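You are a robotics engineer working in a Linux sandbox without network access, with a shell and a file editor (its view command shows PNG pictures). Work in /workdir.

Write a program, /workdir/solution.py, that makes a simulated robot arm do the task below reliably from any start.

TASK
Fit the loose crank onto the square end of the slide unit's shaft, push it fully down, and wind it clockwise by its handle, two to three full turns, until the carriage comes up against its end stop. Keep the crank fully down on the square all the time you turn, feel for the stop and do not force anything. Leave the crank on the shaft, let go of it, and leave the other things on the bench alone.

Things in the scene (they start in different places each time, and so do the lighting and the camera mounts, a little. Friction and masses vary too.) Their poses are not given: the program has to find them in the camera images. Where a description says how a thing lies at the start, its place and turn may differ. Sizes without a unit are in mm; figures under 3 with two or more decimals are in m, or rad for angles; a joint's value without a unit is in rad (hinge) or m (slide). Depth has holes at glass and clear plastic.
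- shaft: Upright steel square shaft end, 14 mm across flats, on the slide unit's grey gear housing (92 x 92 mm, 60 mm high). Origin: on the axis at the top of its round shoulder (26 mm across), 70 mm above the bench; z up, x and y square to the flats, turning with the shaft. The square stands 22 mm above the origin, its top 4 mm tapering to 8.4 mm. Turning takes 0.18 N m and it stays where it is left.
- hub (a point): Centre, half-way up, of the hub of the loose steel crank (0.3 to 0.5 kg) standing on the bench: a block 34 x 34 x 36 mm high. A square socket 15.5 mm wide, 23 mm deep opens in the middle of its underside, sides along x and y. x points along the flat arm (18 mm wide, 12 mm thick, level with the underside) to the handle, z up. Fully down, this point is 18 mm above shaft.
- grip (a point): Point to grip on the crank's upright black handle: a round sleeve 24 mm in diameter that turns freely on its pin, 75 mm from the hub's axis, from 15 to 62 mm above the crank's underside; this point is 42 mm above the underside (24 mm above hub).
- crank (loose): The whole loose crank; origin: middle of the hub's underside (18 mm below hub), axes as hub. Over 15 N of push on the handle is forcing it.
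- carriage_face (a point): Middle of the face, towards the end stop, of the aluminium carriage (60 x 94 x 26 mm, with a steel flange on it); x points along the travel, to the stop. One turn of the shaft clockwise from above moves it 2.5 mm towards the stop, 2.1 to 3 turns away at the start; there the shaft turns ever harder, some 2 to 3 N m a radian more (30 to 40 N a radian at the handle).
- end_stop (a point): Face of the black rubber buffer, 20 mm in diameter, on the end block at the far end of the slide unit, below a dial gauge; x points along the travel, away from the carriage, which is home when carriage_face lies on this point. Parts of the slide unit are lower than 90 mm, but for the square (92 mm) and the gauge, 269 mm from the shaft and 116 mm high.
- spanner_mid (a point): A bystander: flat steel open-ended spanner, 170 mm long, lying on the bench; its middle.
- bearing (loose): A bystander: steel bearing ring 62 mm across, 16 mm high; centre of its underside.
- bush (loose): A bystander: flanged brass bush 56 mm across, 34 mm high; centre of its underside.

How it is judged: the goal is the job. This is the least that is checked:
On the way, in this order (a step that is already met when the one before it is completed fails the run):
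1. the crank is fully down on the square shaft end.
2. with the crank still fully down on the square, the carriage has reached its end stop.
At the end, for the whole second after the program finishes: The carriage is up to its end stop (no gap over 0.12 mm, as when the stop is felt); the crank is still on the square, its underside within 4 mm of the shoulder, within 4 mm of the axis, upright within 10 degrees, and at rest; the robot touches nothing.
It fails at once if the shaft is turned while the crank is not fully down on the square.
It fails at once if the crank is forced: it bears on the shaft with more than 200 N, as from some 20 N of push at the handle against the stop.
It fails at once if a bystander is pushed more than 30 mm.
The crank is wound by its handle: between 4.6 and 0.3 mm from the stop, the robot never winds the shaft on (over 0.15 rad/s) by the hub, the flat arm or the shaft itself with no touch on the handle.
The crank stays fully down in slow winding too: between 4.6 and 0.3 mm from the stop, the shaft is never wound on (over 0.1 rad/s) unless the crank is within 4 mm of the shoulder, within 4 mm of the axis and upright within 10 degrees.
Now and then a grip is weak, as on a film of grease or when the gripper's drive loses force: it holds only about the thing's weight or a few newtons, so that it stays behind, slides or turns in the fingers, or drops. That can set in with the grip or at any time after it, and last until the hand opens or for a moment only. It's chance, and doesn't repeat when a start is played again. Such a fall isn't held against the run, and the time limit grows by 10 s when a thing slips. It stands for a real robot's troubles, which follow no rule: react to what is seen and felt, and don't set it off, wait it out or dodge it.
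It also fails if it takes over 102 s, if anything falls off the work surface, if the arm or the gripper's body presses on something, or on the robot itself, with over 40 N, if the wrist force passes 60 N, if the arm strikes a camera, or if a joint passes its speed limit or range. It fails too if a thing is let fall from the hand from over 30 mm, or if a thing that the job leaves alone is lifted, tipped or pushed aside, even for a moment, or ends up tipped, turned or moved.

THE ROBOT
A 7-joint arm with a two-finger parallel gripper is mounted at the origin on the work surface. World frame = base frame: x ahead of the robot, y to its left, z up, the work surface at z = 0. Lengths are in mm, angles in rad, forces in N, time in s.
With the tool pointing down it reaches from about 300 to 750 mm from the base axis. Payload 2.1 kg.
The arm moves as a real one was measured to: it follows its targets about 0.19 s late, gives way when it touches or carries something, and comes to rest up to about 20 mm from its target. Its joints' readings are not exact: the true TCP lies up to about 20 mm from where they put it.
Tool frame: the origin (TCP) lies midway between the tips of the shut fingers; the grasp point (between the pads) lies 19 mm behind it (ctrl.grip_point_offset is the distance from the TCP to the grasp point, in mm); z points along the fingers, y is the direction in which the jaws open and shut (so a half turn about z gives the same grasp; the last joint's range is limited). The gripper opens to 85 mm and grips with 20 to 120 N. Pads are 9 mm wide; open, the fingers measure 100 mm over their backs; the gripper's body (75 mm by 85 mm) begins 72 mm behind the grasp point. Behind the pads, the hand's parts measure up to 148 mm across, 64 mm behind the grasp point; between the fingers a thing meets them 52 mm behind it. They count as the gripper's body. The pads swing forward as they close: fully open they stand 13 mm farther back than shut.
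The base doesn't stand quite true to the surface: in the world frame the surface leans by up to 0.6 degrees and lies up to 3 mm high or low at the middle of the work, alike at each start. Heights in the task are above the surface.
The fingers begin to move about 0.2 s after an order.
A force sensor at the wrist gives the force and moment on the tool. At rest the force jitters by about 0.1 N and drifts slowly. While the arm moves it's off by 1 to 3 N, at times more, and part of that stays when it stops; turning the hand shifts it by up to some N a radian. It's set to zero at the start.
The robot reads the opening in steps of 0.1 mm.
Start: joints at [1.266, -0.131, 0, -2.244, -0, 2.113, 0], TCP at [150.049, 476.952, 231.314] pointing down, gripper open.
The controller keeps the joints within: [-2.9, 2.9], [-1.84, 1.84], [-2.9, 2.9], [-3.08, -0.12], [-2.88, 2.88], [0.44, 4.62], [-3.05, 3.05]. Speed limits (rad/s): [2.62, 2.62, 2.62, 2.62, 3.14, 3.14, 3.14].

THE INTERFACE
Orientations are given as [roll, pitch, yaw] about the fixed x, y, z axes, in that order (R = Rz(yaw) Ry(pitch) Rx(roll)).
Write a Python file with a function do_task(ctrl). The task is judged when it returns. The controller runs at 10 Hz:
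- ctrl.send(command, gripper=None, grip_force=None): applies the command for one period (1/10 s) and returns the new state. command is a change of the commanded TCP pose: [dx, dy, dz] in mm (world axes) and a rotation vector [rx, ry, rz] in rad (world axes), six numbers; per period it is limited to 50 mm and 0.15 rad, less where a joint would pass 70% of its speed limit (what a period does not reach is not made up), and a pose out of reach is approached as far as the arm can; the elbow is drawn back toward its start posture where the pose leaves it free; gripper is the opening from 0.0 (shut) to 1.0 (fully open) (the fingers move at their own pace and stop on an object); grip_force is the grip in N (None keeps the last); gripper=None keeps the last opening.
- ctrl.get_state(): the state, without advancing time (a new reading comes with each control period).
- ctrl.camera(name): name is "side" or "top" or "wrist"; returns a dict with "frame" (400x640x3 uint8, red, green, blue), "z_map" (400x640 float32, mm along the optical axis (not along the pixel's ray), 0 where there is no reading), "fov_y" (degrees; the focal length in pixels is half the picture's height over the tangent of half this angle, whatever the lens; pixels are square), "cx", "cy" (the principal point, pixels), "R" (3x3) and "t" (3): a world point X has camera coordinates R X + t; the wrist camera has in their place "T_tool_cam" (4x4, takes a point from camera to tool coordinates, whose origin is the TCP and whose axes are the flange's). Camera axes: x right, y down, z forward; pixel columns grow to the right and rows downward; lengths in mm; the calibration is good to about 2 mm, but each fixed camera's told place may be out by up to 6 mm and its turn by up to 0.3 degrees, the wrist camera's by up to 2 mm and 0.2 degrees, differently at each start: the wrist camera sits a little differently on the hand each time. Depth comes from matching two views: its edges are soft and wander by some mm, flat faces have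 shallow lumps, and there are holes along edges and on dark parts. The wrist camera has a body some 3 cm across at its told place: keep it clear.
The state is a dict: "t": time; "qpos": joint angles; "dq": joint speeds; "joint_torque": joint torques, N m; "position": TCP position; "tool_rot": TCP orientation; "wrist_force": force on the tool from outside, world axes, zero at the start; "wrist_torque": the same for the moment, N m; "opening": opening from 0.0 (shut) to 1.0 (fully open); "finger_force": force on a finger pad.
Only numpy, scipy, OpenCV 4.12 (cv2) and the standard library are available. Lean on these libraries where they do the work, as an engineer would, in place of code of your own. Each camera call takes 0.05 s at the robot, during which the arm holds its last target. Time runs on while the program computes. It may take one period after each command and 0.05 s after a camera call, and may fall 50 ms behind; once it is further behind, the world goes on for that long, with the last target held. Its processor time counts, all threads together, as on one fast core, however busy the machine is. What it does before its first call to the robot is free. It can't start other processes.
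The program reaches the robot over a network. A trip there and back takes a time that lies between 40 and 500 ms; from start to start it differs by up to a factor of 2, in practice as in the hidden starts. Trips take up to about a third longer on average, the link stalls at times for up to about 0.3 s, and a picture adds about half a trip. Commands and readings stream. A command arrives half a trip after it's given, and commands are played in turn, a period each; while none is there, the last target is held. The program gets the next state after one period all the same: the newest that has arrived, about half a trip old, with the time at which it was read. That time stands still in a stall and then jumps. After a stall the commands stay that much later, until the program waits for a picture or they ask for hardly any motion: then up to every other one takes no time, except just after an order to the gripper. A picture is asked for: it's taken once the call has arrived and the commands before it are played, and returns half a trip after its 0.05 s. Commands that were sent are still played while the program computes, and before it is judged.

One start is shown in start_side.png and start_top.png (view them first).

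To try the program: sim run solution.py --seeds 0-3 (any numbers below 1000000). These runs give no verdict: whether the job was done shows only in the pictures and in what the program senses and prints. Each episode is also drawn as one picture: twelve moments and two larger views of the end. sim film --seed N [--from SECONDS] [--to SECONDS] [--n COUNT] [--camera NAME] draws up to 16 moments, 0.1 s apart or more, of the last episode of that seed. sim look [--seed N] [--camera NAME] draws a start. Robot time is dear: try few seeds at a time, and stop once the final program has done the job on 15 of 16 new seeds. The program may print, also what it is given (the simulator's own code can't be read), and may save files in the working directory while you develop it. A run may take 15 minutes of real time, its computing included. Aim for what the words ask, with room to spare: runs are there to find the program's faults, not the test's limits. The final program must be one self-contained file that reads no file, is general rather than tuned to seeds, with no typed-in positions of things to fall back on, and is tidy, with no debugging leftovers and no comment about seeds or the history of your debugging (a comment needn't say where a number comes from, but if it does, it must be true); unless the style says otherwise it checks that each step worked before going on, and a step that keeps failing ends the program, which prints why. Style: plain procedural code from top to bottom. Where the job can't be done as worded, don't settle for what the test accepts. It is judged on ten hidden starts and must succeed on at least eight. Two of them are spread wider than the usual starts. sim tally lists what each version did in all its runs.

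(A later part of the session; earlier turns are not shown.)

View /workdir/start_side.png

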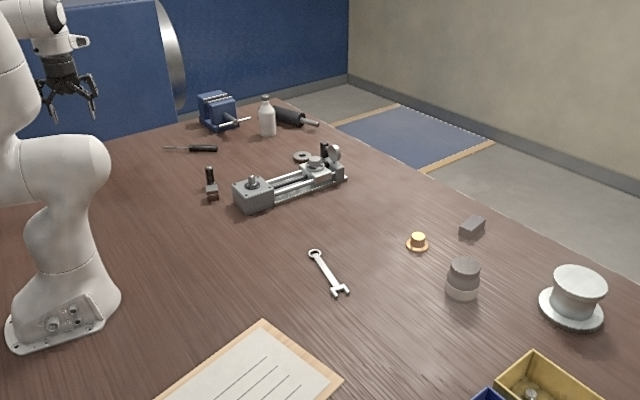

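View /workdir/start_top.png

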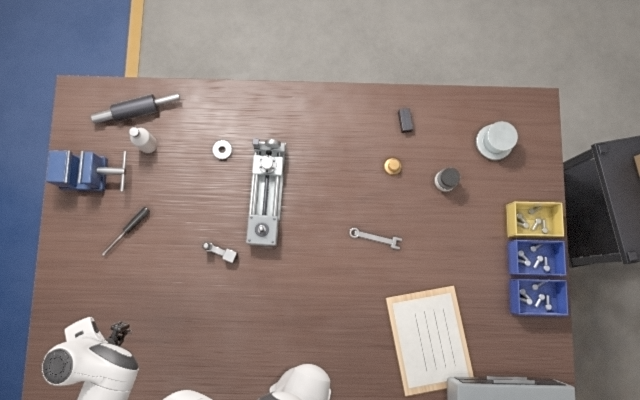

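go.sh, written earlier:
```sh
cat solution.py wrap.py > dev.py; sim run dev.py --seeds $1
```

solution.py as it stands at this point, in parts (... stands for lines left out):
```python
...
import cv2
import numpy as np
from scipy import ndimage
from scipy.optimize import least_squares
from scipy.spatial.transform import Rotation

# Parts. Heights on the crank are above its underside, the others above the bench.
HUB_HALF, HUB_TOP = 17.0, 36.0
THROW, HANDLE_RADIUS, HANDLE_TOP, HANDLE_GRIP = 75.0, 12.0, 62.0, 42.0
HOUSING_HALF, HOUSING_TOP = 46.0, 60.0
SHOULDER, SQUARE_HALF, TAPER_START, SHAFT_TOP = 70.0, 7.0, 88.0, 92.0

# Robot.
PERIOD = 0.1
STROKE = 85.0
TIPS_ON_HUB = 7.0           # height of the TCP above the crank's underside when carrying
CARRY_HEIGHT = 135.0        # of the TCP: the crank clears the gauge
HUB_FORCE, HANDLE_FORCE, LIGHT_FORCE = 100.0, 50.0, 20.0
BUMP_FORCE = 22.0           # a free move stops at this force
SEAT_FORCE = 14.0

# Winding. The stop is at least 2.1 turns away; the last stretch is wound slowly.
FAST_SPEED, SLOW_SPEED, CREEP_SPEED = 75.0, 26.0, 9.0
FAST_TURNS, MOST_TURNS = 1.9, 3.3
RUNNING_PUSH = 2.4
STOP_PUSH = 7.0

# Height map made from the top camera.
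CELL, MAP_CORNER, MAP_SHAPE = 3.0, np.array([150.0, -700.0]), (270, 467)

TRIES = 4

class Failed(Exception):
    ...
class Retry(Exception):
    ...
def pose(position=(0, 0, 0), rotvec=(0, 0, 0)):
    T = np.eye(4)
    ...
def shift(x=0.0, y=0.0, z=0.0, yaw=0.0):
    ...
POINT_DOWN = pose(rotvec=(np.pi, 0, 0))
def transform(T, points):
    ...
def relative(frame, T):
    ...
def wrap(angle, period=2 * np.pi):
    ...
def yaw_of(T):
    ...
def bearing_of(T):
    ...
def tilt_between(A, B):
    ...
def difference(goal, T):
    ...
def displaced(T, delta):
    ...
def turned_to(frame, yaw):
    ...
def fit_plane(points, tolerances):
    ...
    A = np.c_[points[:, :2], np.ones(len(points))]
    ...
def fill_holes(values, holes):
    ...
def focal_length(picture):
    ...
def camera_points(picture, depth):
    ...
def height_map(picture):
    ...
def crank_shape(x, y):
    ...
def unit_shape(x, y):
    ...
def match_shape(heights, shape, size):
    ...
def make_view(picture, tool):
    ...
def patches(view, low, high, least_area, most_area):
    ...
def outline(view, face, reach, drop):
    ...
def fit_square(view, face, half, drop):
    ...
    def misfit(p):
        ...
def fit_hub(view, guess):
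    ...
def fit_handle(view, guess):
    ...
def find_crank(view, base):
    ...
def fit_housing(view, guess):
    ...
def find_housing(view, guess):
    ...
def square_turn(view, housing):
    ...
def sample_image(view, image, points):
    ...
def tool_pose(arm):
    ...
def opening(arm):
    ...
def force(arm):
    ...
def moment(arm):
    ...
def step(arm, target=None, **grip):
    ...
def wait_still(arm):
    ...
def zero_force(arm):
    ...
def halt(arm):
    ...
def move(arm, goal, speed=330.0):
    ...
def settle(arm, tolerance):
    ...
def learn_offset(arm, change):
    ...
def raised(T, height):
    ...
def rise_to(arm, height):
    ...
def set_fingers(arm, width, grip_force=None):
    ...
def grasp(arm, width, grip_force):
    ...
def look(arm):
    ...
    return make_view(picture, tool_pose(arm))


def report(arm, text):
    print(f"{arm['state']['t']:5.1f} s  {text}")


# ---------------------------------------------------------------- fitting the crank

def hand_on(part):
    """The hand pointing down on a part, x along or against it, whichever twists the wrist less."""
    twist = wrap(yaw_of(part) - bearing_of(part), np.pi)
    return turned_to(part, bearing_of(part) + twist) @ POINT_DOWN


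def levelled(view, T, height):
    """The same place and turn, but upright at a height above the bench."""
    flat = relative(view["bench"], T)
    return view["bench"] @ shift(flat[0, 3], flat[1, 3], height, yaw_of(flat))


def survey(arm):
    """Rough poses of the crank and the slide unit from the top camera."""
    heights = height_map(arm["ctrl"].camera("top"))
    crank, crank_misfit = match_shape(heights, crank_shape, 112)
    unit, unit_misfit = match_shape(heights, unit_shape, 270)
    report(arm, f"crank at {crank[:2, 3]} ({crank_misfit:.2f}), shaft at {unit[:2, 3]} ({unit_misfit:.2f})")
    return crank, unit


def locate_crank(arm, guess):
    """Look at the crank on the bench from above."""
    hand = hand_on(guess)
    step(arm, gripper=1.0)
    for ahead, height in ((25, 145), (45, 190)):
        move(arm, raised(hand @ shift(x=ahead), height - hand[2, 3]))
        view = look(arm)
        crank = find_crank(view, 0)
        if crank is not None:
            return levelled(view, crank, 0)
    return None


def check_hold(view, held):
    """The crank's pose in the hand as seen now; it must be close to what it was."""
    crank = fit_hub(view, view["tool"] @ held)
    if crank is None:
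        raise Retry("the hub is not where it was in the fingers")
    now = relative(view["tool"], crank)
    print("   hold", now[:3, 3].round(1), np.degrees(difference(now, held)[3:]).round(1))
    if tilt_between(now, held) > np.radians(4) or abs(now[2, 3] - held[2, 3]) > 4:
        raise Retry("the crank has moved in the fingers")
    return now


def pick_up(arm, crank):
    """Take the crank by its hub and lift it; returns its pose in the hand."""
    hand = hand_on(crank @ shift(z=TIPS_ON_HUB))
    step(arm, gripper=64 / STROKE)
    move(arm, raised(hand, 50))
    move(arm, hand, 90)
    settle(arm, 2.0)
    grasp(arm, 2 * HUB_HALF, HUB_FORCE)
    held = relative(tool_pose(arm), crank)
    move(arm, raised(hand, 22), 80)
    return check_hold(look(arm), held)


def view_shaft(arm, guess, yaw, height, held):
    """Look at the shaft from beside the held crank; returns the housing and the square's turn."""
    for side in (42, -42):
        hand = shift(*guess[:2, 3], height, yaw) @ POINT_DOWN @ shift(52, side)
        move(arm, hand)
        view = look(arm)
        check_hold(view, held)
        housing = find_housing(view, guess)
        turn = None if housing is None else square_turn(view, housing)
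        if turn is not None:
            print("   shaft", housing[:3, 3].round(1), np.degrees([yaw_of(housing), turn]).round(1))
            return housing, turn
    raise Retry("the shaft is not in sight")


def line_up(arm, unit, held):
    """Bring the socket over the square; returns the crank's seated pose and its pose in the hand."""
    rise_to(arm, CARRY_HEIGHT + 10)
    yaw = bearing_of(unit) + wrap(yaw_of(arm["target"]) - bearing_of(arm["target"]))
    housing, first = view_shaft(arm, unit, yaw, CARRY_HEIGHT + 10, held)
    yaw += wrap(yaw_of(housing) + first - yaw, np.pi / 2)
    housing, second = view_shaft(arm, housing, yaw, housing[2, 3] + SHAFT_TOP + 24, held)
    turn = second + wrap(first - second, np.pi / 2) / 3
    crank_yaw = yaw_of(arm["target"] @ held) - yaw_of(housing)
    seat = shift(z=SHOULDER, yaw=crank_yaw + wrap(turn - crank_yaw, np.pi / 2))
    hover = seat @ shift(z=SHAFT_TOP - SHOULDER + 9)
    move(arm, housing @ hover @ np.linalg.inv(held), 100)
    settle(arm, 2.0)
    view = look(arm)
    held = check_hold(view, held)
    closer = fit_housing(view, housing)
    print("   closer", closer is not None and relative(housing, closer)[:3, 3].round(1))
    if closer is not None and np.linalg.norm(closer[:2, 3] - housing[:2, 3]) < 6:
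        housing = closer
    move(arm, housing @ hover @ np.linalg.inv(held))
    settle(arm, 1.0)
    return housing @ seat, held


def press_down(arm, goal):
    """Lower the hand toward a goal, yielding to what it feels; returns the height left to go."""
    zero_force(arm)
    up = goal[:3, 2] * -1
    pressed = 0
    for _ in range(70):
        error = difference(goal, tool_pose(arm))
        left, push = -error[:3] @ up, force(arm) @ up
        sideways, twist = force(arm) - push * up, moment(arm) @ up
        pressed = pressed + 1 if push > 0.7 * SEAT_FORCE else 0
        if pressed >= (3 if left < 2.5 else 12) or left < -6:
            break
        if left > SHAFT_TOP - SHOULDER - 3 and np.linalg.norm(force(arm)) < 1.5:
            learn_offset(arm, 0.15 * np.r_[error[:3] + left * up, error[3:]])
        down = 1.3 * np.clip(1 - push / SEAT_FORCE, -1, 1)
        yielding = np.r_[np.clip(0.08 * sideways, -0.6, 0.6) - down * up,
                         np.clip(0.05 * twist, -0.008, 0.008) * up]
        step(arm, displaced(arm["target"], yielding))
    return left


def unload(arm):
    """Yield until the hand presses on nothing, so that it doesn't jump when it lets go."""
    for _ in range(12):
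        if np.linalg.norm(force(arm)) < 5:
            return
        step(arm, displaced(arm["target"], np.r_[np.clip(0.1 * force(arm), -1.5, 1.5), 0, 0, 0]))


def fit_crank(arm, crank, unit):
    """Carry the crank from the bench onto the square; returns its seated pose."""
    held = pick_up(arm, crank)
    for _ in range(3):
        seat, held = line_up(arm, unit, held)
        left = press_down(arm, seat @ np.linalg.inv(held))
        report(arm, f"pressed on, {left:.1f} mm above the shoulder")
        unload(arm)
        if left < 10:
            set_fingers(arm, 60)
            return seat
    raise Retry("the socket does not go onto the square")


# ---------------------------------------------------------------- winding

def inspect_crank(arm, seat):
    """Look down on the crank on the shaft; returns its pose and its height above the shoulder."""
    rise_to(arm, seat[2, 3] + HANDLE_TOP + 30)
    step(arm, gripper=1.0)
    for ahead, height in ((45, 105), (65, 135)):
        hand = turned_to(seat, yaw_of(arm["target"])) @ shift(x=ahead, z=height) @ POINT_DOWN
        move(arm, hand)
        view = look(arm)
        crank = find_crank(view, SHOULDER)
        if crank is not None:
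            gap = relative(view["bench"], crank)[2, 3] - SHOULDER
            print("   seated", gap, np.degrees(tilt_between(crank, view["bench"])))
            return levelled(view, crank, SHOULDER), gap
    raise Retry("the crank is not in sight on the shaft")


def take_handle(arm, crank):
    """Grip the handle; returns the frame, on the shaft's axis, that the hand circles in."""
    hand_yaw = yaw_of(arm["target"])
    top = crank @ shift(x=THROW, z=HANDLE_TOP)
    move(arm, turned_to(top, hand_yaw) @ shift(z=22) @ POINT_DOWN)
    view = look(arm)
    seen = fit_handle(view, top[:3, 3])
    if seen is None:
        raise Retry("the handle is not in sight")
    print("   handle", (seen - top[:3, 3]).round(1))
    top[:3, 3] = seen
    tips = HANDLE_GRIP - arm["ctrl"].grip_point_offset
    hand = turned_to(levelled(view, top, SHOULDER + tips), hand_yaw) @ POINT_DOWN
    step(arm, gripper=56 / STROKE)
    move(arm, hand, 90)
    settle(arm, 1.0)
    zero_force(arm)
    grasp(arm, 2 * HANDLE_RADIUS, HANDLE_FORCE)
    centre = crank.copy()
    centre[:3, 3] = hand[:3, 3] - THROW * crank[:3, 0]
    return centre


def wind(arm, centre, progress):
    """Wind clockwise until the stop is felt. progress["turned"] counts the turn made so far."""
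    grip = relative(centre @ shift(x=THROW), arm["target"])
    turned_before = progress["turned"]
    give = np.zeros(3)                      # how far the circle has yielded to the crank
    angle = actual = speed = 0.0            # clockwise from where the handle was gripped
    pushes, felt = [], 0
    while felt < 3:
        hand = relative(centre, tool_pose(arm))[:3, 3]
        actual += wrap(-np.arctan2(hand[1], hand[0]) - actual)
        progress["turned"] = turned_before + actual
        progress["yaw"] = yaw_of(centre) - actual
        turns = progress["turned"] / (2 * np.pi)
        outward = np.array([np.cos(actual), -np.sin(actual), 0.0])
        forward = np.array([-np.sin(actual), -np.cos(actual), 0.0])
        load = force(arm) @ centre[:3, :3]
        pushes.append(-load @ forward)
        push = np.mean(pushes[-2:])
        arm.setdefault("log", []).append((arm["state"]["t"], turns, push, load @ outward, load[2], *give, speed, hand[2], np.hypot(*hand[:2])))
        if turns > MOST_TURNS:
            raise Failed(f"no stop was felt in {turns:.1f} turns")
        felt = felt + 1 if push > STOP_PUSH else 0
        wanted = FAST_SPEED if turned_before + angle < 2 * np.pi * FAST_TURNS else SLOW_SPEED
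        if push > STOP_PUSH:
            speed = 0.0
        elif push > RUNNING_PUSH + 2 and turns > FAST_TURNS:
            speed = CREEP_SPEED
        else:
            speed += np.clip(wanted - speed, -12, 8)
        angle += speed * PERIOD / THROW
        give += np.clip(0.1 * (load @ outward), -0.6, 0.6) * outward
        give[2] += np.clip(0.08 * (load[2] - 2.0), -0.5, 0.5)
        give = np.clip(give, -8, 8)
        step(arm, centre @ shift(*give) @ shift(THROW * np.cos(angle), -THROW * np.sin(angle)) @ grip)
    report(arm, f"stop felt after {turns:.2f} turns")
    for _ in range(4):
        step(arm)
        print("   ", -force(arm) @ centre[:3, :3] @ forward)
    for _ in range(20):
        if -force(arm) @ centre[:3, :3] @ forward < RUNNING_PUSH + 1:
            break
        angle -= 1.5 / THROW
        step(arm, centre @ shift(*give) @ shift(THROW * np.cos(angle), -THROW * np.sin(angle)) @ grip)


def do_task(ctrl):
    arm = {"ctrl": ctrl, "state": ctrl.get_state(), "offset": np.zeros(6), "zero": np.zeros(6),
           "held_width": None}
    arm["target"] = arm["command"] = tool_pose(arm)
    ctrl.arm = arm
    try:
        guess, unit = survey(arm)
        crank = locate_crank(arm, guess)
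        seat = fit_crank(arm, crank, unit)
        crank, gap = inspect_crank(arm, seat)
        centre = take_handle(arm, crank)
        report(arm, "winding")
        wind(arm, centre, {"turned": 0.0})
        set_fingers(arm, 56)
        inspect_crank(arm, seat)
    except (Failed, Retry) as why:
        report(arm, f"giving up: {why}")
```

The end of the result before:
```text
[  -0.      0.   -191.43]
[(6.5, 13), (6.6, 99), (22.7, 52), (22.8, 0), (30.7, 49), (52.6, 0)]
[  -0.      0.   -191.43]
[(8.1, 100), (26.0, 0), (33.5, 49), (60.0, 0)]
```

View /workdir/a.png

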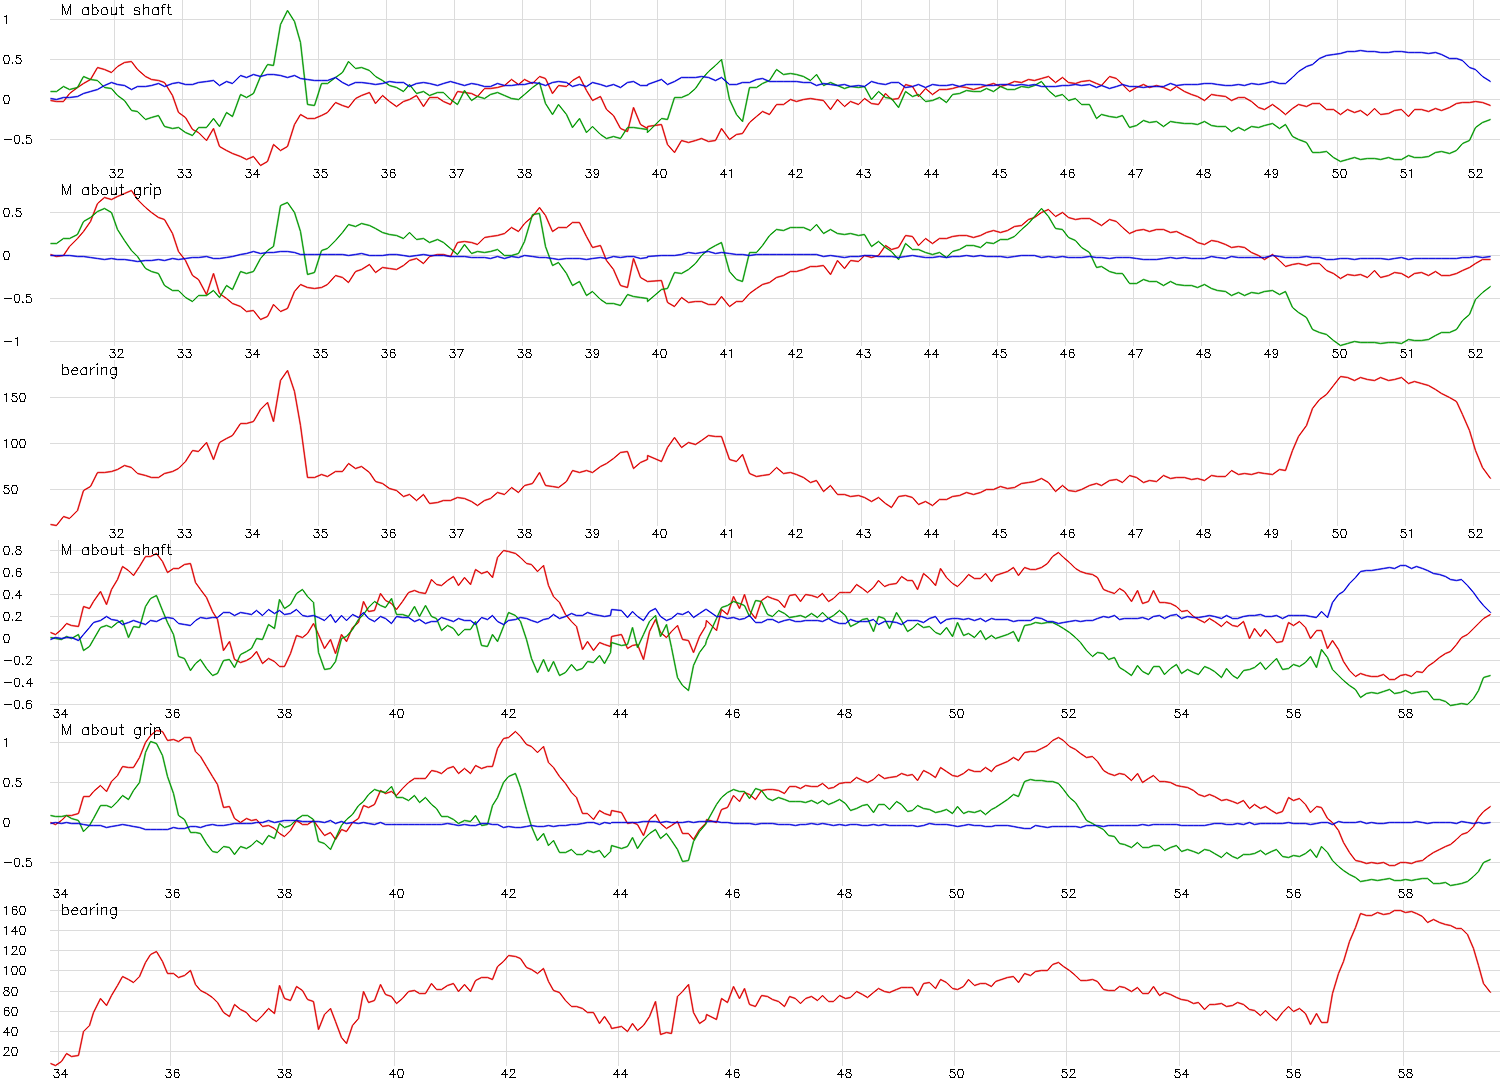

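```bash
cd /workdir; cat > t.py <<'E'
import pickle,sys,numpy as np
from solution import *
np.set_printoptions(precision=2,suppress=True,linewidth=160)
for k in ('6648','1087'):
    L,P,W=pickle.load(open('d/r%s.pkl'%k,'rb'))
    for l in [l for l in L if 'press_down' in l['fn']][3::2]:
        T=tool_pose({'state':l});F=(l['wrist_force']-l['zero'][:3])@T[:3,:3];M=(l['wrist_torque']-l['zero'][3:])@T[:3,:3]
        print(round(l['t'],1),l['position'],F,M,difference(T,l['target'])[:3])
E
python3 t.py
```

```text
15.7 [540.2   -7.18 116.  ] [ 0.16 -0.06  0.17] [-0.    0.    0.02] [-1.6   0.56  2.22]
15.9 [540.13  -7.15 115.72] [-0.15 -0.04  0.2 ] [-0.    0.01 -0.01] [-1.9   0.67  4.53]
16.1 [539.44  -7.07 114.39] [-0.04  0.12 -0.17] [-0.   -0.01  0.02] [-2.77  0.83  5.79]
16.3 [538.59  -6.99 112.98] [-0.09 -0.2  -0.16] [-0.   -0.01  0.01] [-3.8   0.98  6.95]
16.5 [537.89  -6.93 111.84] [-0.28 -0.05 -0.22] [-0.01 -0.02 -0.01] [-4.69  1.09  8.38]
16.7 [537.45  -6.88 110.91] [-0.02  0.03 -0.38] [-0.01 -0.01  0.  ] [-5.31  1.2  10.02]
16.9 [537.65  -6.85 109.12] [ 0.08 -0.21 -0.14] [-0.   -0.02  0.01] [-5.29  1.3  10.78]
17.1 [537.93  -6.81 106.22] [-0.98  0.26 -4.34] [-0.15 -0.31  0.  ] [-5.22  1.39 10.42]
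17.3 [537.96  -6.84 106.2 ] [-0.93  0.2  -3.3 ] [-0.1  -0.31 -0.01] [-5.19  1.4  12.29]
17.5 [538.01  -6.85 106.13] [-1.31  0.16 -4.14] [-0.11 -0.4   0.  ] [-5.13  1.41 14.18]
17.7 [538.07  -6.85 106.  ] [-1.73  0.16 -5.21] [-0.17 -0.54 -0.01] [-5.    1.41 15.83]
17.9 [538.13  -6.86 105.87] [-2.16  0.49 -6.67] [-0.2  -0.67 -0.01] [-4.77  1.38 17.3 ]
18.1 [538.17  -6.86 105.76] [-2.2   0.77 -7.55] [-0.24 -0.75 -0.01] [-4.48  1.37 18.56]
18.3 [538.2   -6.86 105.65] [-2.67  0.74 -8.5 ] [-0.29 -0.84 -0.01] [-4.15  1.37 19.64]
18.5 [538.21  -6.85 105.54] [-3.03  0.95 -9.74] [-0.32 -0.92 -0.02] [-3.77  1.37 20.54]
18.7 [541.29  -7.42 100.12] [ 1.14 -0.95 -1.05] [0.34 0.16 0.01] [-0.61  0.85 16.6 ]
18.9 [541.44  -7.29  92.36] [ 1.38 -0.28 -0.87] [0.12 0.35 0.  ] [-0.88  0.99 11.27]
19.1 [541.48  -7.27  90.22] [ 1.08 -0.48 -0.62] [0.1 0.3 0. ] [-1.25  1.1  11.57]
19.3 [541.52  -7.27  88.72] [ 1.11 -0.48 -0.4 ] [0.09 0.25 0.01] [-1.59  1.18 12.52]
19.5 [541.57  -7.24  85.98] [ 0.7  -0.39 -0.82] [0.08 0.22 0.02] [-1.92  1.28 12.28]
19.7 [541.7   -7.26  84.5 ] [-1.32  0.66 -6.55] [-0.18 -0.56 -0.02] [-2.1   1.34 13.18]
19.9 [541.71  -7.26  84.51] [-1.54  0.5  -6.15] [-0.16 -0.56 -0.01] [-1.97  1.4  14.59]
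20.1 [541.7   -7.26  84.51] [-1.42  0.52 -6.09] [-0.17 -0.56 -0.01] [-1.83  1.42 16.06]
20.3 [541.69  -7.26  84.49] [-1.41  0.47 -6.33] [-0.14 -0.51 -0.01] [-1.7   1.45 17.53]
20.5 [541.67  -7.26  84.47] [-1.2   0.41 -7.07] [-0.14 -0.49 -0.01] [-1.6   1.5  18.92]
20.7 [541.67  -7.27  84.43] [-1.52  0.56 -8.61] [-0.21 -0.64 -0.01] [-1.46  1.54 20.1 ]
20.9 [541.67  -7.27  84.4 ] [-1.96  0.78 -9.69] [-0.25 -0.72 -0.01] [-1.24  1.56 21.03]
21.1 [541.67  -7.27  84.38] [ -2.17   1.03 -10.94] [-0.28 -0.87 -0.01] [-0.94  1.59 21.76]
19.5 [513.41 -61.19 115.85] [-0.    0.21  0.06] [-0.01 -0.    0.  ] [0.69 0.05 1.08]
19.7 [513.24 -61.16 115.73] [ 0.   -0.08 -0.27] [-0.01  0.01  0.01] [0.43 0.1  3.56]
19.9 [511.85 -61.1  114.64] [-0.07 -0.02 -0.01] [-0.01  0.01  0.01] [-1.05  0.16  5.04]
20.1 [510.1  -61.02 113.27] [ 0.13  0.19 -0.05] [0.01 0.   0.  ] [-2.87  0.24  6.27]
20.3 [508.63 -60.95 112.13] [ 0.08 -0.33  0.06] [-0.01  0.01 -0.01] [-4.43  0.32  7.72]
20.5 [507.83 -60.91 111.24] [0.09 0.03 0.15] [-0.02  0.02  0.02] [-5.27  0.32  9.43]
20.7 [508.05 -60.94 110.18] [ 0.18 -0.05  0.15] [-0.02  0.    0.  ] [-5.16  0.3  10.96]
20.9 [509.09 -61.04 107.72] [-0.08 -0.15  0.17] [ 0.    0.01 -0.  ] [-4.17  0.19 11.09]
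21.1 [510.33 -60.98 104.98] [ 0.42  0.03 -0.91] [ 0.02  0.12 -0.  ] [-2.97  0.24 10.93]
21.3 [511.55 -60.66 103.3 ] [ 0.22 -0.36 -1.19] [0.02 0.11 0.02] [-1.87  0.52 11.67]
21.5 [512.17 -60.69 101.18] [ 0.69 -0.42 -0.28] [0.   0.19 0.02] [-1.36  0.41 11.97]
21.7 [512.28 -60.64  97.79] [ 0.53 -0.17 -0.13] [0.   0.19 0.01] [-1.41  0.37 11.11]
21.9 [512.36 -60.64  95.01] [ 0.48 -0.07 -0.7 ] [0.02 0.15 0.01] [-1.46  0.29 10.88]
22.1 [512.51 -60.73  92.51] [ 0.36 -0.06 -0.26] [0.03 0.12 0.01] [-1.42  0.13 10.86]
22.1 [512.54 -60.76  91.98] [ 0.3  -0.38 -0.07] [0.01 0.1  0.01] [-1.49  0.06 12.9 ]
22.5 [512.69 -60.85  88.21] [ 0.48 -0.34 -0.32] [0.01 0.08 0.01] [-1.42 -0.1  11.7 ]
22.7 [512.79 -60.94  87.22] [ 0.48 -0.02 -0.19] [0.01 0.04 0.01] [-1.4  -0.24 13.25]
22.9 [513.   -61.1   84.99] [ -1.32  -2.22 -10.78] [ 0.8  -0.52 -0.  ] [-1.3  -0.46 13.6 ]
23.1 [513.05 -61.09  85.06] [-1.53 -1.81 -5.38] [ 0.58 -0.51 -0.02] [-0.91 -0.55 14.79]
23.3 [513.04 -61.09  85.04] [-1.36 -1.88 -5.63] [ 0.54 -0.48 -0.03] [-0.6  -0.62 16.39]
23.5 [513.01 -61.09  85.02] [-1.28 -1.54 -6.11] [ 0.51 -0.43 -0.02] [-0.31 -0.69 17.92]
23.7 [513.   -61.08  84.99] [-1.76 -1.95 -7.58] [ 0.63 -0.56 -0.02] [-0.03 -0.76 19.3 ]
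23.9 [513.   -61.08  84.95] [-2.02 -2.2  -9.11] [ 0.73 -0.67 -0.  ] [ 0.38 -0.83 20.37]
24.1 [513.   -61.07  84.92] [ -2.45  -2.46 -10.47] [ 0.84 -0.76 -0.  ] [ 0.87 -0.88 21.15]
```

```bash
cd /workdir; python3 - <<'E'
s=open('solution.py').read()
a=s.index('# ---------------------------------------------------------------- fitting the crank')
s=s[:a]+'''# ---------------------------------------------------------------- fitting the crank

def hand_on(part):
    """The hand pointing down on a part, x along or against it, whichever twists the wrist less."""
    twist = wrap(yaw_of(part) - bearing_of(part), np.pi)
    return turned_to(part, bearing_of(part) + twist) @ POINT_DOWN


def levelled(view, T, height):
    """The same place and turn, but upright at a height above the bench."""
    flat = relative(view["bench"], T)
    return view["bench"] @ shift(flat[0, 3], flat[1, 3], height, yaw_of(flat))


def find_in_map(heights, shape, size, name):
    place, misfit = match_shape(heights, shape, size)
    print("   map", name, place[:2, 3], misfit)
    if misfit > 0.4:
        raise Retry(f"the top camera does not show the {name}")
    return place


def locate_crank(arm, guess):
    """Look for the crank standing on the bench near a guess; None if it isn't there."""
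    hand = hand_on(guess)
    step(arm, gripper=1.0)
    for ahead, height in ((25, 145), (45, 210)):
        move(arm, raised(hand @ shift(x=ahead), height - hand[2, 3]))
        view = look(arm)
        crank = find_crank(view, 0)
        if crank is not None and tilt_between(crank, view["bench"]) < np.radians(8):
            return levelled(view, crank, 0)
    return None


def check_hold(view, held):
    """The crank's pose in the hand as seen now; it must be close to what it was."""
    crank = fit_hub(view, view["tool"] @ held)
    if crank is None:
        raise Retry("the hub is not where it was in the fingers")
    now = relative(view["tool"], crank)
    print("   hold", now[:3, 3].round(1), np.degrees(difference(now, held)[3:]).round(1))
    if (tilt_between(now, held) > np.radians(6) or np.linalg.norm(now[:3, 3] - held[:3, 3]) > 7
            or tilt_between(now, POINT_DOWN) > np.radians(9)):
        raise Retry("the crank has moved in the fingers")
    return now


def pick_up(arm, crank):
    """Take the crank by its hub and lift it; returns its pose in the hand."""
    hand = hand_on(crank @ shift(z=TIPS_ON_HUB))
    step(arm, gripper=64 / STROKE)
    move(arm, raised(hand, 50))
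    move(arm, raised(hand, 3), 90)
    arm["target"] = hand
    settle(arm, 1.5)
    arm["empty_offset"] = arm["offset"]
    grasp(arm, 2 * HUB_HALF, HUB_FORCE)
    held = relative(tool_pose(arm), crank)
    learn_offset(arm, np.array([0, 0, CRANK_SAG, 0, 0, 0]))
    move(arm, raised(hand, 20), 80)
    return check_hold(look(arm), held)


def view_shaft(arm, guess, yaw, height, held):
    """Look at the shaft from beside the held crank; returns the housing and the square's turn."""
    for side in (42, -42):
        move(arm, shift(*guess[:2, 3], height, yaw) @ POINT_DOWN @ shift(52, side))
        view = look(arm)
        check_hold(view, held)
        housing = find_housing(view, guess)
        turn = None if housing is None else square_turn(view, housing)
        if turn is not None:
            print("   shaft", housing[:3, 3].round(1), np.degrees([yaw_of(housing), turn]).round(1))
            return housing, turn
    raise Retry("the shaft is not in sight")


def line_up(arm, unit, held):
    """Bring the socket over the square; returns the crank's seated pose and its pose in the hand."""
    rise_to(arm, CARRY_HEIGHT)
    yaw = bearing_of(unit) + wrap(yaw_of(arm["target"]) - bearing_of(arm["target"]))
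    housing, first = view_shaft(arm, unit, yaw, CARRY_HEIGHT, held)
    yaw += wrap(yaw_of(housing) + first - yaw, np.pi / 2)
    height = housing[2, 3] + SHAFT_TOP + HOVER + TIPS_ON_HUB
    housing, second = view_shaft(arm, housing, yaw, height, held)
    turn = second + wrap(first - second, np.pi / 2) / 2
    crank_yaw = yaw_of(arm["target"] @ held) - yaw_of(housing)
    seat = shift(z=SHOULDER, yaw=crank_yaw + wrap(turn - crank_yaw, np.pi / 2))
    hover = seat @ shift(z=SHAFT_TOP - SHOULDER + HOVER)
    move(arm, housing @ hover @ np.linalg.inv(held), 100)
    view = look(arm)
    held = check_hold(view, held)
    closer = fit_housing(view, housing)
    print("   closer", closer is not None and relative(housing, closer)[:3, 3].round(1))
    if closer is not None and np.linalg.norm(closer[:2, 3] - housing[:2, 3]) < 7:
        housing = closer
    move(arm, housing @ hover @ np.linalg.inv(held))
    return housing @ seat, held


def press_down(arm, goal, free):
    """Lower the hand to a goal and press; returns the height that is left to go.

    Down to the height free above the goal the hand is steered onto the goal's axis, and it
    waits there until it is on it. In contact it yields to the sideways force and the twist.
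    """
    zero_force(arm)
    up = -goal[:3, 2]
    pressed = waited = 0
    for _ in range(130):
        error = difference(goal, tool_pose(arm))
        left, push = -error[:3] @ up, force(arm) @ up
        error[:3] += left * up
        pressed = pressed + 1 if push > 0.75 * SEAT_FORCE else 0
        if pressed >= (2 if left < 2 else 15) or left < -6:
            break
        down = 1.8 * np.clip(1.2 - push / SEAT_FORCE, -1, 1)
        if left > free - 1 and np.linalg.norm(force(arm)) < 2.5:
            learn_offset(arm, 0.17 * error)
            off_axis = np.linalg.norm(error[:3]) > 1.2 or np.linalg.norm(error[3:]) > 0.02
            if left < free + 13:
                down = 1.0
                if off_axis and waited < 30:
                    down, waited = 0.15, waited + 1
            arm.setdefault("steer", []).append((left - free, *error[:2]))
            yielding = np.r_[-down * up, 0, 0, 0]
        else:
            sideways = np.clip(0.12 * (force(arm) - push * up), -0.7, 0.7)
            twist = np.clip(0.05 * moment(arm) @ up, -0.008, 0.008)
            yielding = np.r_[sideways - down * up, twist * up]
        step(arm, displaced(arm["target"], yielding))
    print("   steer", np.round(arm["steer"][-1], 1), waited)
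    return left


def unload(arm):
    """Yield until the hand presses on little, so that it doesn't jump when it lets go."""
    for _ in range(12):
        if np.linalg.norm(force(arm)) < 6:
            return
        step(arm, displaced(arm["target"], np.r_[np.clip(0.22 * force(arm), -3, 3), 0, 0, 0]))


def let_go(arm):
    set_fingers(arm, 60)
    arm["offset"] = arm["empty_offset"]
    halt(arm)


def put_on_shaft(arm, unit, held):
    """Put the held crank on the square and let go; returns its seated pose."""
    for _ in range(3):
        seat, held = line_up(arm, unit, held)
        try:
            left = press_down(arm, seat @ np.linalg.inv(held), SHAFT_TOP - SHOULDER)
        except Retry:
            halt(arm)
            left = relative(seat, tool_pose(arm) @ held)[2, 3]
            if left > 12:
                raise
        report(arm, f"pressed on, {left:.1f} mm above the shoulder")
        unload(arm)
        if left < 12:
            let_go(arm)
            return seat
    raise Retry("the socket does not go onto the square")


def put_back(arm, crank):
    """Stand the crank where it was taken from, if it is still in the fingers, and let go.

    Coming in from the handle's side with a light grip lets the bench right a crank that hangs.
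    """
    arm["held_width"] = None
    halt(arm)
    hand = hand_on(crank @ shift(z=TIPS_ON_HUB))
    if opening(arm) > 15:
        try:
            if arm["target"][2, 3] > hand[2, 3] + 45:
                rise_to(arm, 185)
                move(arm, raised(pose(55 * crank[:3, 0]) @ hand, 175))
                move(arm, raised(pose(55 * crank[:3, 0]) @ hand, 70), 120)
            step(arm, grip_force=LIGHT_FORCE)
            move(arm, raised(hand, -CRANK_SAG), 50)
            wait_still(arm)
        except Retry as why:
            report(arm, f"setting the crank down: {why}")
    let_go(arm)
    rise_to(arm, CARRY_HEIGHT)


def search_crank(arm, guess):
    """Find the crank on the bench: near the guess, or else with the top camera."""
    crank = locate_crank(arm, guess)
    if crank is not None:
        return crank
    move(arm, arm["home"])
    wait_still(arm)
    heights = height_map(arm["ctrl"].camera("top"))
    for _ in range(2):
        guess = find_in_map(heights, crank_shape, 112, "crank")
        crank = locate_crank(arm, guess)
        if crank is not None:
            return crank
        i, j = ((guess[:2, 3] - MAP_CORNER) / CELL).astype(int)
        cv2.circle(heights, (int(j), int(i)), int(40 / CELL), 0, -1)
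    raise Failed("the crank is not standing upright on the bench")


def fit_crank(arm, guess, unit):
    """Get the crank from the bench onto the square; returns its seated pose."""
    for _ in range(TRIES):
        guess = search_crank(arm, guess)
        try:
            return put_on_shaft(arm, unit, pick_up(arm, guess))
        except Retry as why:
            report(arm, f"fitting: {why}")
            put_back(arm, guess)
    raise Failed("the crank could not be fitted")


# ---------------------------------------------------------------- winding

def inspect_crank(arm, seat):
    """Look down on the crank on the shaft; returns its pose and its height above the shoulder."""
    rise_to(arm, seat[2, 3] + HANDLE_TOP + 35)
    step(arm, gripper=1.0)
    for ahead, height in ((45, 105), (65, 135)):
        move(arm, turned_to(seat, yaw_of(arm["target"])) @ shift(x=ahead, z=height) @ POINT_DOWN)
        view = look(arm)
        crank = find_crank(view, SHOULDER)
        if crank is not None and np.linalg.norm(crank[:2, 3] - seat[:2, 3]) < 15:
            gap = relative(view["bench"], crank)[2, 3] - SHOULDER
            print("   seated", gap, np.degrees(tilt_between(crank, view["bench"])))
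            return crank, gap
    raise Failed("the crank is not on the shaft")


def push_home(arm, crank, seat):
    """Press a crank that has stuck part-way down, with the shut fingers on its hub."""
    top = pose(transform(crank, np.array([0, 0, HUB_TOP])) - seat[:3, 3]) @ seat
    hand = turned_to(top, yaw_of(crank))
    step(arm, gripper=0.0, grip_force=LIGHT_FORCE)
    move(arm, raised(hand_on(hand), 70))
    move(arm, raised(hand_on(hand), 20), 90)
    gap = crank[2, 3] - seat[2, 3]
    press_down(arm, raised(hand_on(hand), -gap), gap)
    unload(arm)
    halt(arm)


def take_handle(arm, crank):
    """Grip the handle; returns the frame on the shaft's axis in which the hand is to circle.

    The loose crank leans toward its handle. The jaws close along the arm, which stands it up.
    """
    top = crank @ shift(x=THROW, z=HANDLE_TOP)
    hand = hand_on(shift(*top[:3, 3], yaw_of(crank) + np.pi / 2))
    move(arm, raised(hand, 28))
    view = look(arm)
    seen = fit_handle(view, top[:3, 3])
    if seen is None:
        raise Retry("the handle is not in sight")
    print("   handle", (seen - top[:3, 3]).round(1))
    centre = levelled(view, pose(seen - top[:3, 3]) @ crank, SHOULDER + TIPS_ON_HANDLE)
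    step(arm, gripper=56 / STROKE)
    move(arm, turned_to(centre @ shift(x=THROW), yaw_of(hand)) @ POINT_DOWN, 90)
    settle(arm, 1.2)
    zero_force(arm)
    grasp(arm, 2 * HANDLE_RADIUS, HANDLE_FORCE)
    return centre


def wind(arm, centre, progress):
    """Wind clockwise until the stop is felt, then ease off. Keeps count in progress."""
    grip = relative(centre @ shift(x=THROW), arm["target"])
    turned_before = progress["turned"]
    give = np.zeros(3)                      # how far the circle has yielded to the crank
    ordered = actual = speed = 0.0          # angles clockwise from where the handle was gripped
    running, felt = RUNNING_PUSH, 0

    def on_circle():
        return centre @ shift(*give) @ shift(THROW * np.cos(ordered), -THROW * np.sin(ordered)) @ grip

    while felt < 5:
        hand = relative(centre, tool_pose(arm))[:3, 3]
        actual += wrap(-np.arctan2(hand[1], hand[0]) - actual)
        progress["turned"], progress["yaw"] = turned_before + actual, yaw_of(centre) - actual
        turns = progress["turned"] / (2 * np.pi)
        if turns > MOST_TURNS:
            raise Failed(f"no stop was felt in {turns:.1f} turns")
        outward = np.array([np.cos(actual), -np.sin(actual), 0.0])
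        backward = np.array([np.sin(actual), np.cos(actual), 0.0])
        load = force(arm) @ centre[:3, :3]
        push = load @ backward
        arm.setdefault("log", []).append((arm["state"]["t"], turns, push, load @ outward, load[2], *give, speed, hand[2], np.hypot(*hand[:2])))
        if np.linalg.norm(load) > MOST_LOAD and push < running + STOP_RISE:
            raise Retry("the crank binds")
        near_stop = turned_before + ordered > 2 * np.pi * FAST_TURNS
        felt = felt + 1 if push > running + STOP_RISE else 0
        if felt:
            speed = 0.0
        elif push > running + (1.5 if near_stop else 3.0):
            speed = CREEP_SPEED
        else:
            speed += np.clip((SLOW_SPEED if near_stop else FAST_SPEED) - speed, -12, 7)
            running = np.clip(running + np.clip(push - running, -0.05, 0.05), RUNNING_PUSH, 4.5)
        ordered += speed * PERIOD / THROW
        give += np.clip(0.12 * (load @ outward), -0.7, 0.7) * outward
        give[2] += np.clip(0.1 * (load[2] - HOLD_DOWN), -0.5, 0.7)
        give = np.clip(give, (-10, -10, -6), (10, 10, 10))
        step(arm, on_circle())
    report(arm, f"stop felt after {turns:.2f} turns, at {push:.1f} N")
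    if turns < FAST_TURNS:
        raise Retry("the crank is stiff too early for the stop")
    arm["held_width"] = None
    for _ in range(15):
        if force(arm) @ centre[:3, :3] @ backward < running + 2:
            break
        ordered -= 2.0 / THROW
        step(arm, on_circle())


def leave_handle(arm):
    """Relax and let go. Fingers that have lost the handle stay shut until they are above it."""
    arm["held_width"] = None
    halt(arm)
    wait_still(arm)
    if opening(arm) > 12:
        set_fingers(arm, 56)


def wind_to_stop(arm, seat):
    """See that the crank is fully down, and wind it; take a new grip if that goes wrong."""
    progress = {"turned": 0.0, "yaw": None}
    for _ in range(TRIES + 1):
        try:
            crank, gap = inspect_crank(arm, seat)
            if gap > SEATED_GAP:
                report(arm, f"the crank is {gap:.1f} mm above the shoulder: pressing it home")
                push_home(arm, crank, seat)
                continue
            if progress["yaw"] is not None:
                progress["turned"] += wrap(progress["yaw"] - yaw_of(crank))
            progress["yaw"] = yaw_of(crank)
            wind(arm, take_handle(arm, crank), progress)
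            set_fingers(arm, 56)
            return
        except Retry as why:
            report(arm, f"winding: {why}")
            leave_handle(arm)
    raise Failed("the crank could not be wound to the stop")


def do_task(ctrl):
    arm = {"ctrl": ctrl, "state": ctrl.get_state(), "held_width": None,
           "zero": np.zeros(6), "offset": np.zeros(6), "empty_offset": np.zeros(6)}
    arm["home"] = arm["target"] = arm["command"] = tool_pose(arm)
    try:
        heights = height_map(ctrl.camera("top"))
        crank = find_in_map(heights, crank_shape, 112, "crank")
        unit = find_in_map(heights, unit_shape, 270, "slide unit")
        seat = fit_crank(arm, crank, unit)
        wind_to_stop(arm, seat)
        crank, gap = inspect_crank(arm, seat)
        if gap > SEATED_GAP:
            push_home(arm, crank, seat)
            crank, gap = inspect_crank(arm, seat)
        report(arm, f"done: the crank is left {gap:.1f} mm above the shoulder")
    except (Failed, Retry) as why:
        report(arm, f"giving up: {why}")
'''
s=s.replace("CARRY_HEIGHT = 135.0        # of the TCP: the crank clears the gauge","""TIPS_ON_HANDLE = 21.0       # and when winding
CARRY_HEIGHT = 145.0        # of the TCP: the crank clears the gauge
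HOVER = 26.0                # clearance over the shaft before the way down
CRANK_SAG = 7.0             # the arm gives about this much under the crank's weight""")
s=s.replace("SEAT_FORCE = 14.0","SEAT_FORCE = 14.0\nSEATED_GAP = 2.5            # a crank leaning on the shoulder stands about 1 mm above it")
s=s.replace("STOP_PUSH = 7.0","STOP_RISE = 4.0             # push above the running push that counts as the stop\nHOLD_DOWN = 2.0\nMOST_LOAD = 13.0")
s=s.replace("HANDLE_TOP, HANDLE_GRIP = 75.0, 12.0, 62.0, 42.0","HANDLE_TOP = 75.0, 12.0, 62.0").replace("SHOULDER, SQUARE_HALF, TAPER_START, SHAFT_TOP = 70.0, 7.0,","SHOULDER, TAPER_START, SHAFT_TOP = 70.0,")
open('solution.py','w').write(s)
E
sed -i 's/^    D=-rel.*/    D=298/' mom.py; sh go.sh 1-4
```

```text
seed 1: ran (55.72 s, 1.21 s of it while the program computed)
  peaks (forces smoothed over 0.04 s; joint_speed as a share of its limit): {'wrist_N': 11.21, 'joint_speed': 0.42}
  printed:
       map crank [456. 155.] 0.07279213
       map slide unit [528.   8.] 0.08869198
       hold [-3.6  0.4  6.1] [-0.1 -0.3 -0.6]
       hold [-3.5  0.3  6.2] [ 0.2  0.1 -0.1]
       shaft [540.8 -10.    6.1] [ 15.8 -37.4]
       hold [-3.4  0.4  6.1] [0.1 0.2 0. ]
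       shaft [539.8 -10.8   5.7] [ 15.8 -37.5]
       hold [-3.4  0.3  6.1] [ 0.3  0.4 -0.4]
       closer [1.3 2.4 1.2]
       steer [-0.2 -0.6  0. ] 24
     20.5 s  pressed on, 0.1 mm above the shoulder
       seated 0.40290190992756436 2.1340328750754605
       handle [-1.3 -1.1  0.4]
     49.9 s  stop felt after 2.21 turns, at 7.4 N
       seated 0.22205428122160242 0.9308828343188341
     54.3 s  done: the crank is left 0.2 mm above the shoulder
    log 6648
seed 2: ran (71.42 s, 1.33 s of it while the program computed)
  peaks (forces smoothed over 0.04 s; joint_speed as a share of its limit): {'wrist_N': 13.29, 'joint_speed': 0.38}
  printed:
       map crank [489. 383.] 0.11548382
       map slide unit [528.  20.] 0.07830715
       hold [-4.6 -1.   6.2] [-0.3 -0.  -0.6]
       hold [-4.5 -1.3  6.1] [0.3 0.2 0.2]
       shaft [530.3  13.8   6.1] [-13.9  31.3]
       hold [-4.7 -1.4  6.1] [ 0.5 -0.  -0.5]
       shaft [529.9  13.7   6.6] [-13.7  29.9]
       hold [-4.5 -1.4  6.1] [0.3 0.1 0. ]
       closer [0.8 2.7 0.8]
       steer [-0.6  0.6 -0. ] 28
     22.3 s  pressed on, -0.6 mm above the shoulder
       seated 0.4216863537401423 3.4283938780302856
       handle [-1.   4.6  2.4]
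     65.3 s  stop felt after 2.90 turns, at 8.8 N
       seated -0.0727207189811594 0.7505333737656726
     70.0 s  done: the crank is left -0.1 mm above the shoulder
    log 3194
seed 3: ran (61.68 s, 1.21 s of it while the program computed)
  peaks (forces smoothed over 0.04 s; joint_speed as a share of its limit): {'wrist_N': 12.8, 'joint_speed': 0.42}
  printed:
       map crank [390. 314.] 0.08795685
       map slide unit [441.  47.] 0.068891436
       hold [-3.6 -1.   7.2] [-0.  -0.2  2.5]
       hold [-3.5 -0.9  7.2] [-0.2  0.2  0.1]
       shaft [449.8  42.7   7.3] [ 3.2 39.7]
       hold [-3.7 -1.   7.2] [ 0.  -0.1 -0.3]
       shaft [449.4  42.    6.8] [ 3.5 39. ]
       hold [-3.5 -1.1  7.2] [ 0.3  0.2 -0.8]
       closer [1.3 2.4 0.8]
       steer [-0.8 -0.6  0.4] 22
     21.9 s  pressed on, -0.4 mm above the shoulder
       seated 0.012155133300765897 1.7131888735984162
       handle [-3.3 -1.5  0.5]
     55.7 s  stop felt after 2.43 turns, at 9.2 N
       seated -0.030857277493026913 0.8939861185557116
     60.2 s  done: the crank is left -0.0 mm above the shoulder
    log 4147
seed 4: ran (71.17 s, 1.21 s of it while the program computed)
  peaks (forces smoothed over 0.04 s; joint_speed as a share of its limit): {'wrist_N': 10.97, 'joint_speed': 0.39}
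  printed:
       map crank [546. 233.] 0.10741246
       map slide unit [555. -37.] 0.07818217
       hold [-3.9 -1.   7. ] [-0.1  2.4  0.4]
       hold [-4.  -1.2  7. ] [ 0.1 -0.1 -0.5]
       shaft [566.4 -40.4   4.1] [-13.7  -4. ]
       hold [-3.8 -1.   6.9] [-0.2 -0.   0.5]
       shaft [567.5 -39.2   4.8] [-13.8  -4.2]
       hold [-3.9 -1.1  6.9] [ 0.  -0.2  0.5]
       closer [1.1 0.3 0.2]
       steer [-0.9  0.6 -0.4] 28
     24.4 s  pressed on, 0.0 mm above the shoulder
       seated 1.2200830312557258 4.730249810737518
       handle [-0.3  2.7  2.2]
     65.0 s  stop felt after 2.81 turns, at 9.2 N
       seated 0.3173552460270628 0.32898060521426625
     69.7 s  done: the crank is left 0.3 mm above the shoulder
    log 3313
seed 1 drawn, picture: /workdir/pics/film_18_1.png
seed 2 drawn, picture: /workdir/pics/film_18_2.png
seed 3 drawn, picture: /workdir/pics/film_18_3.png
seed 4 drawn, picture: /workdir/pics/film_18_4.png
4 run
```

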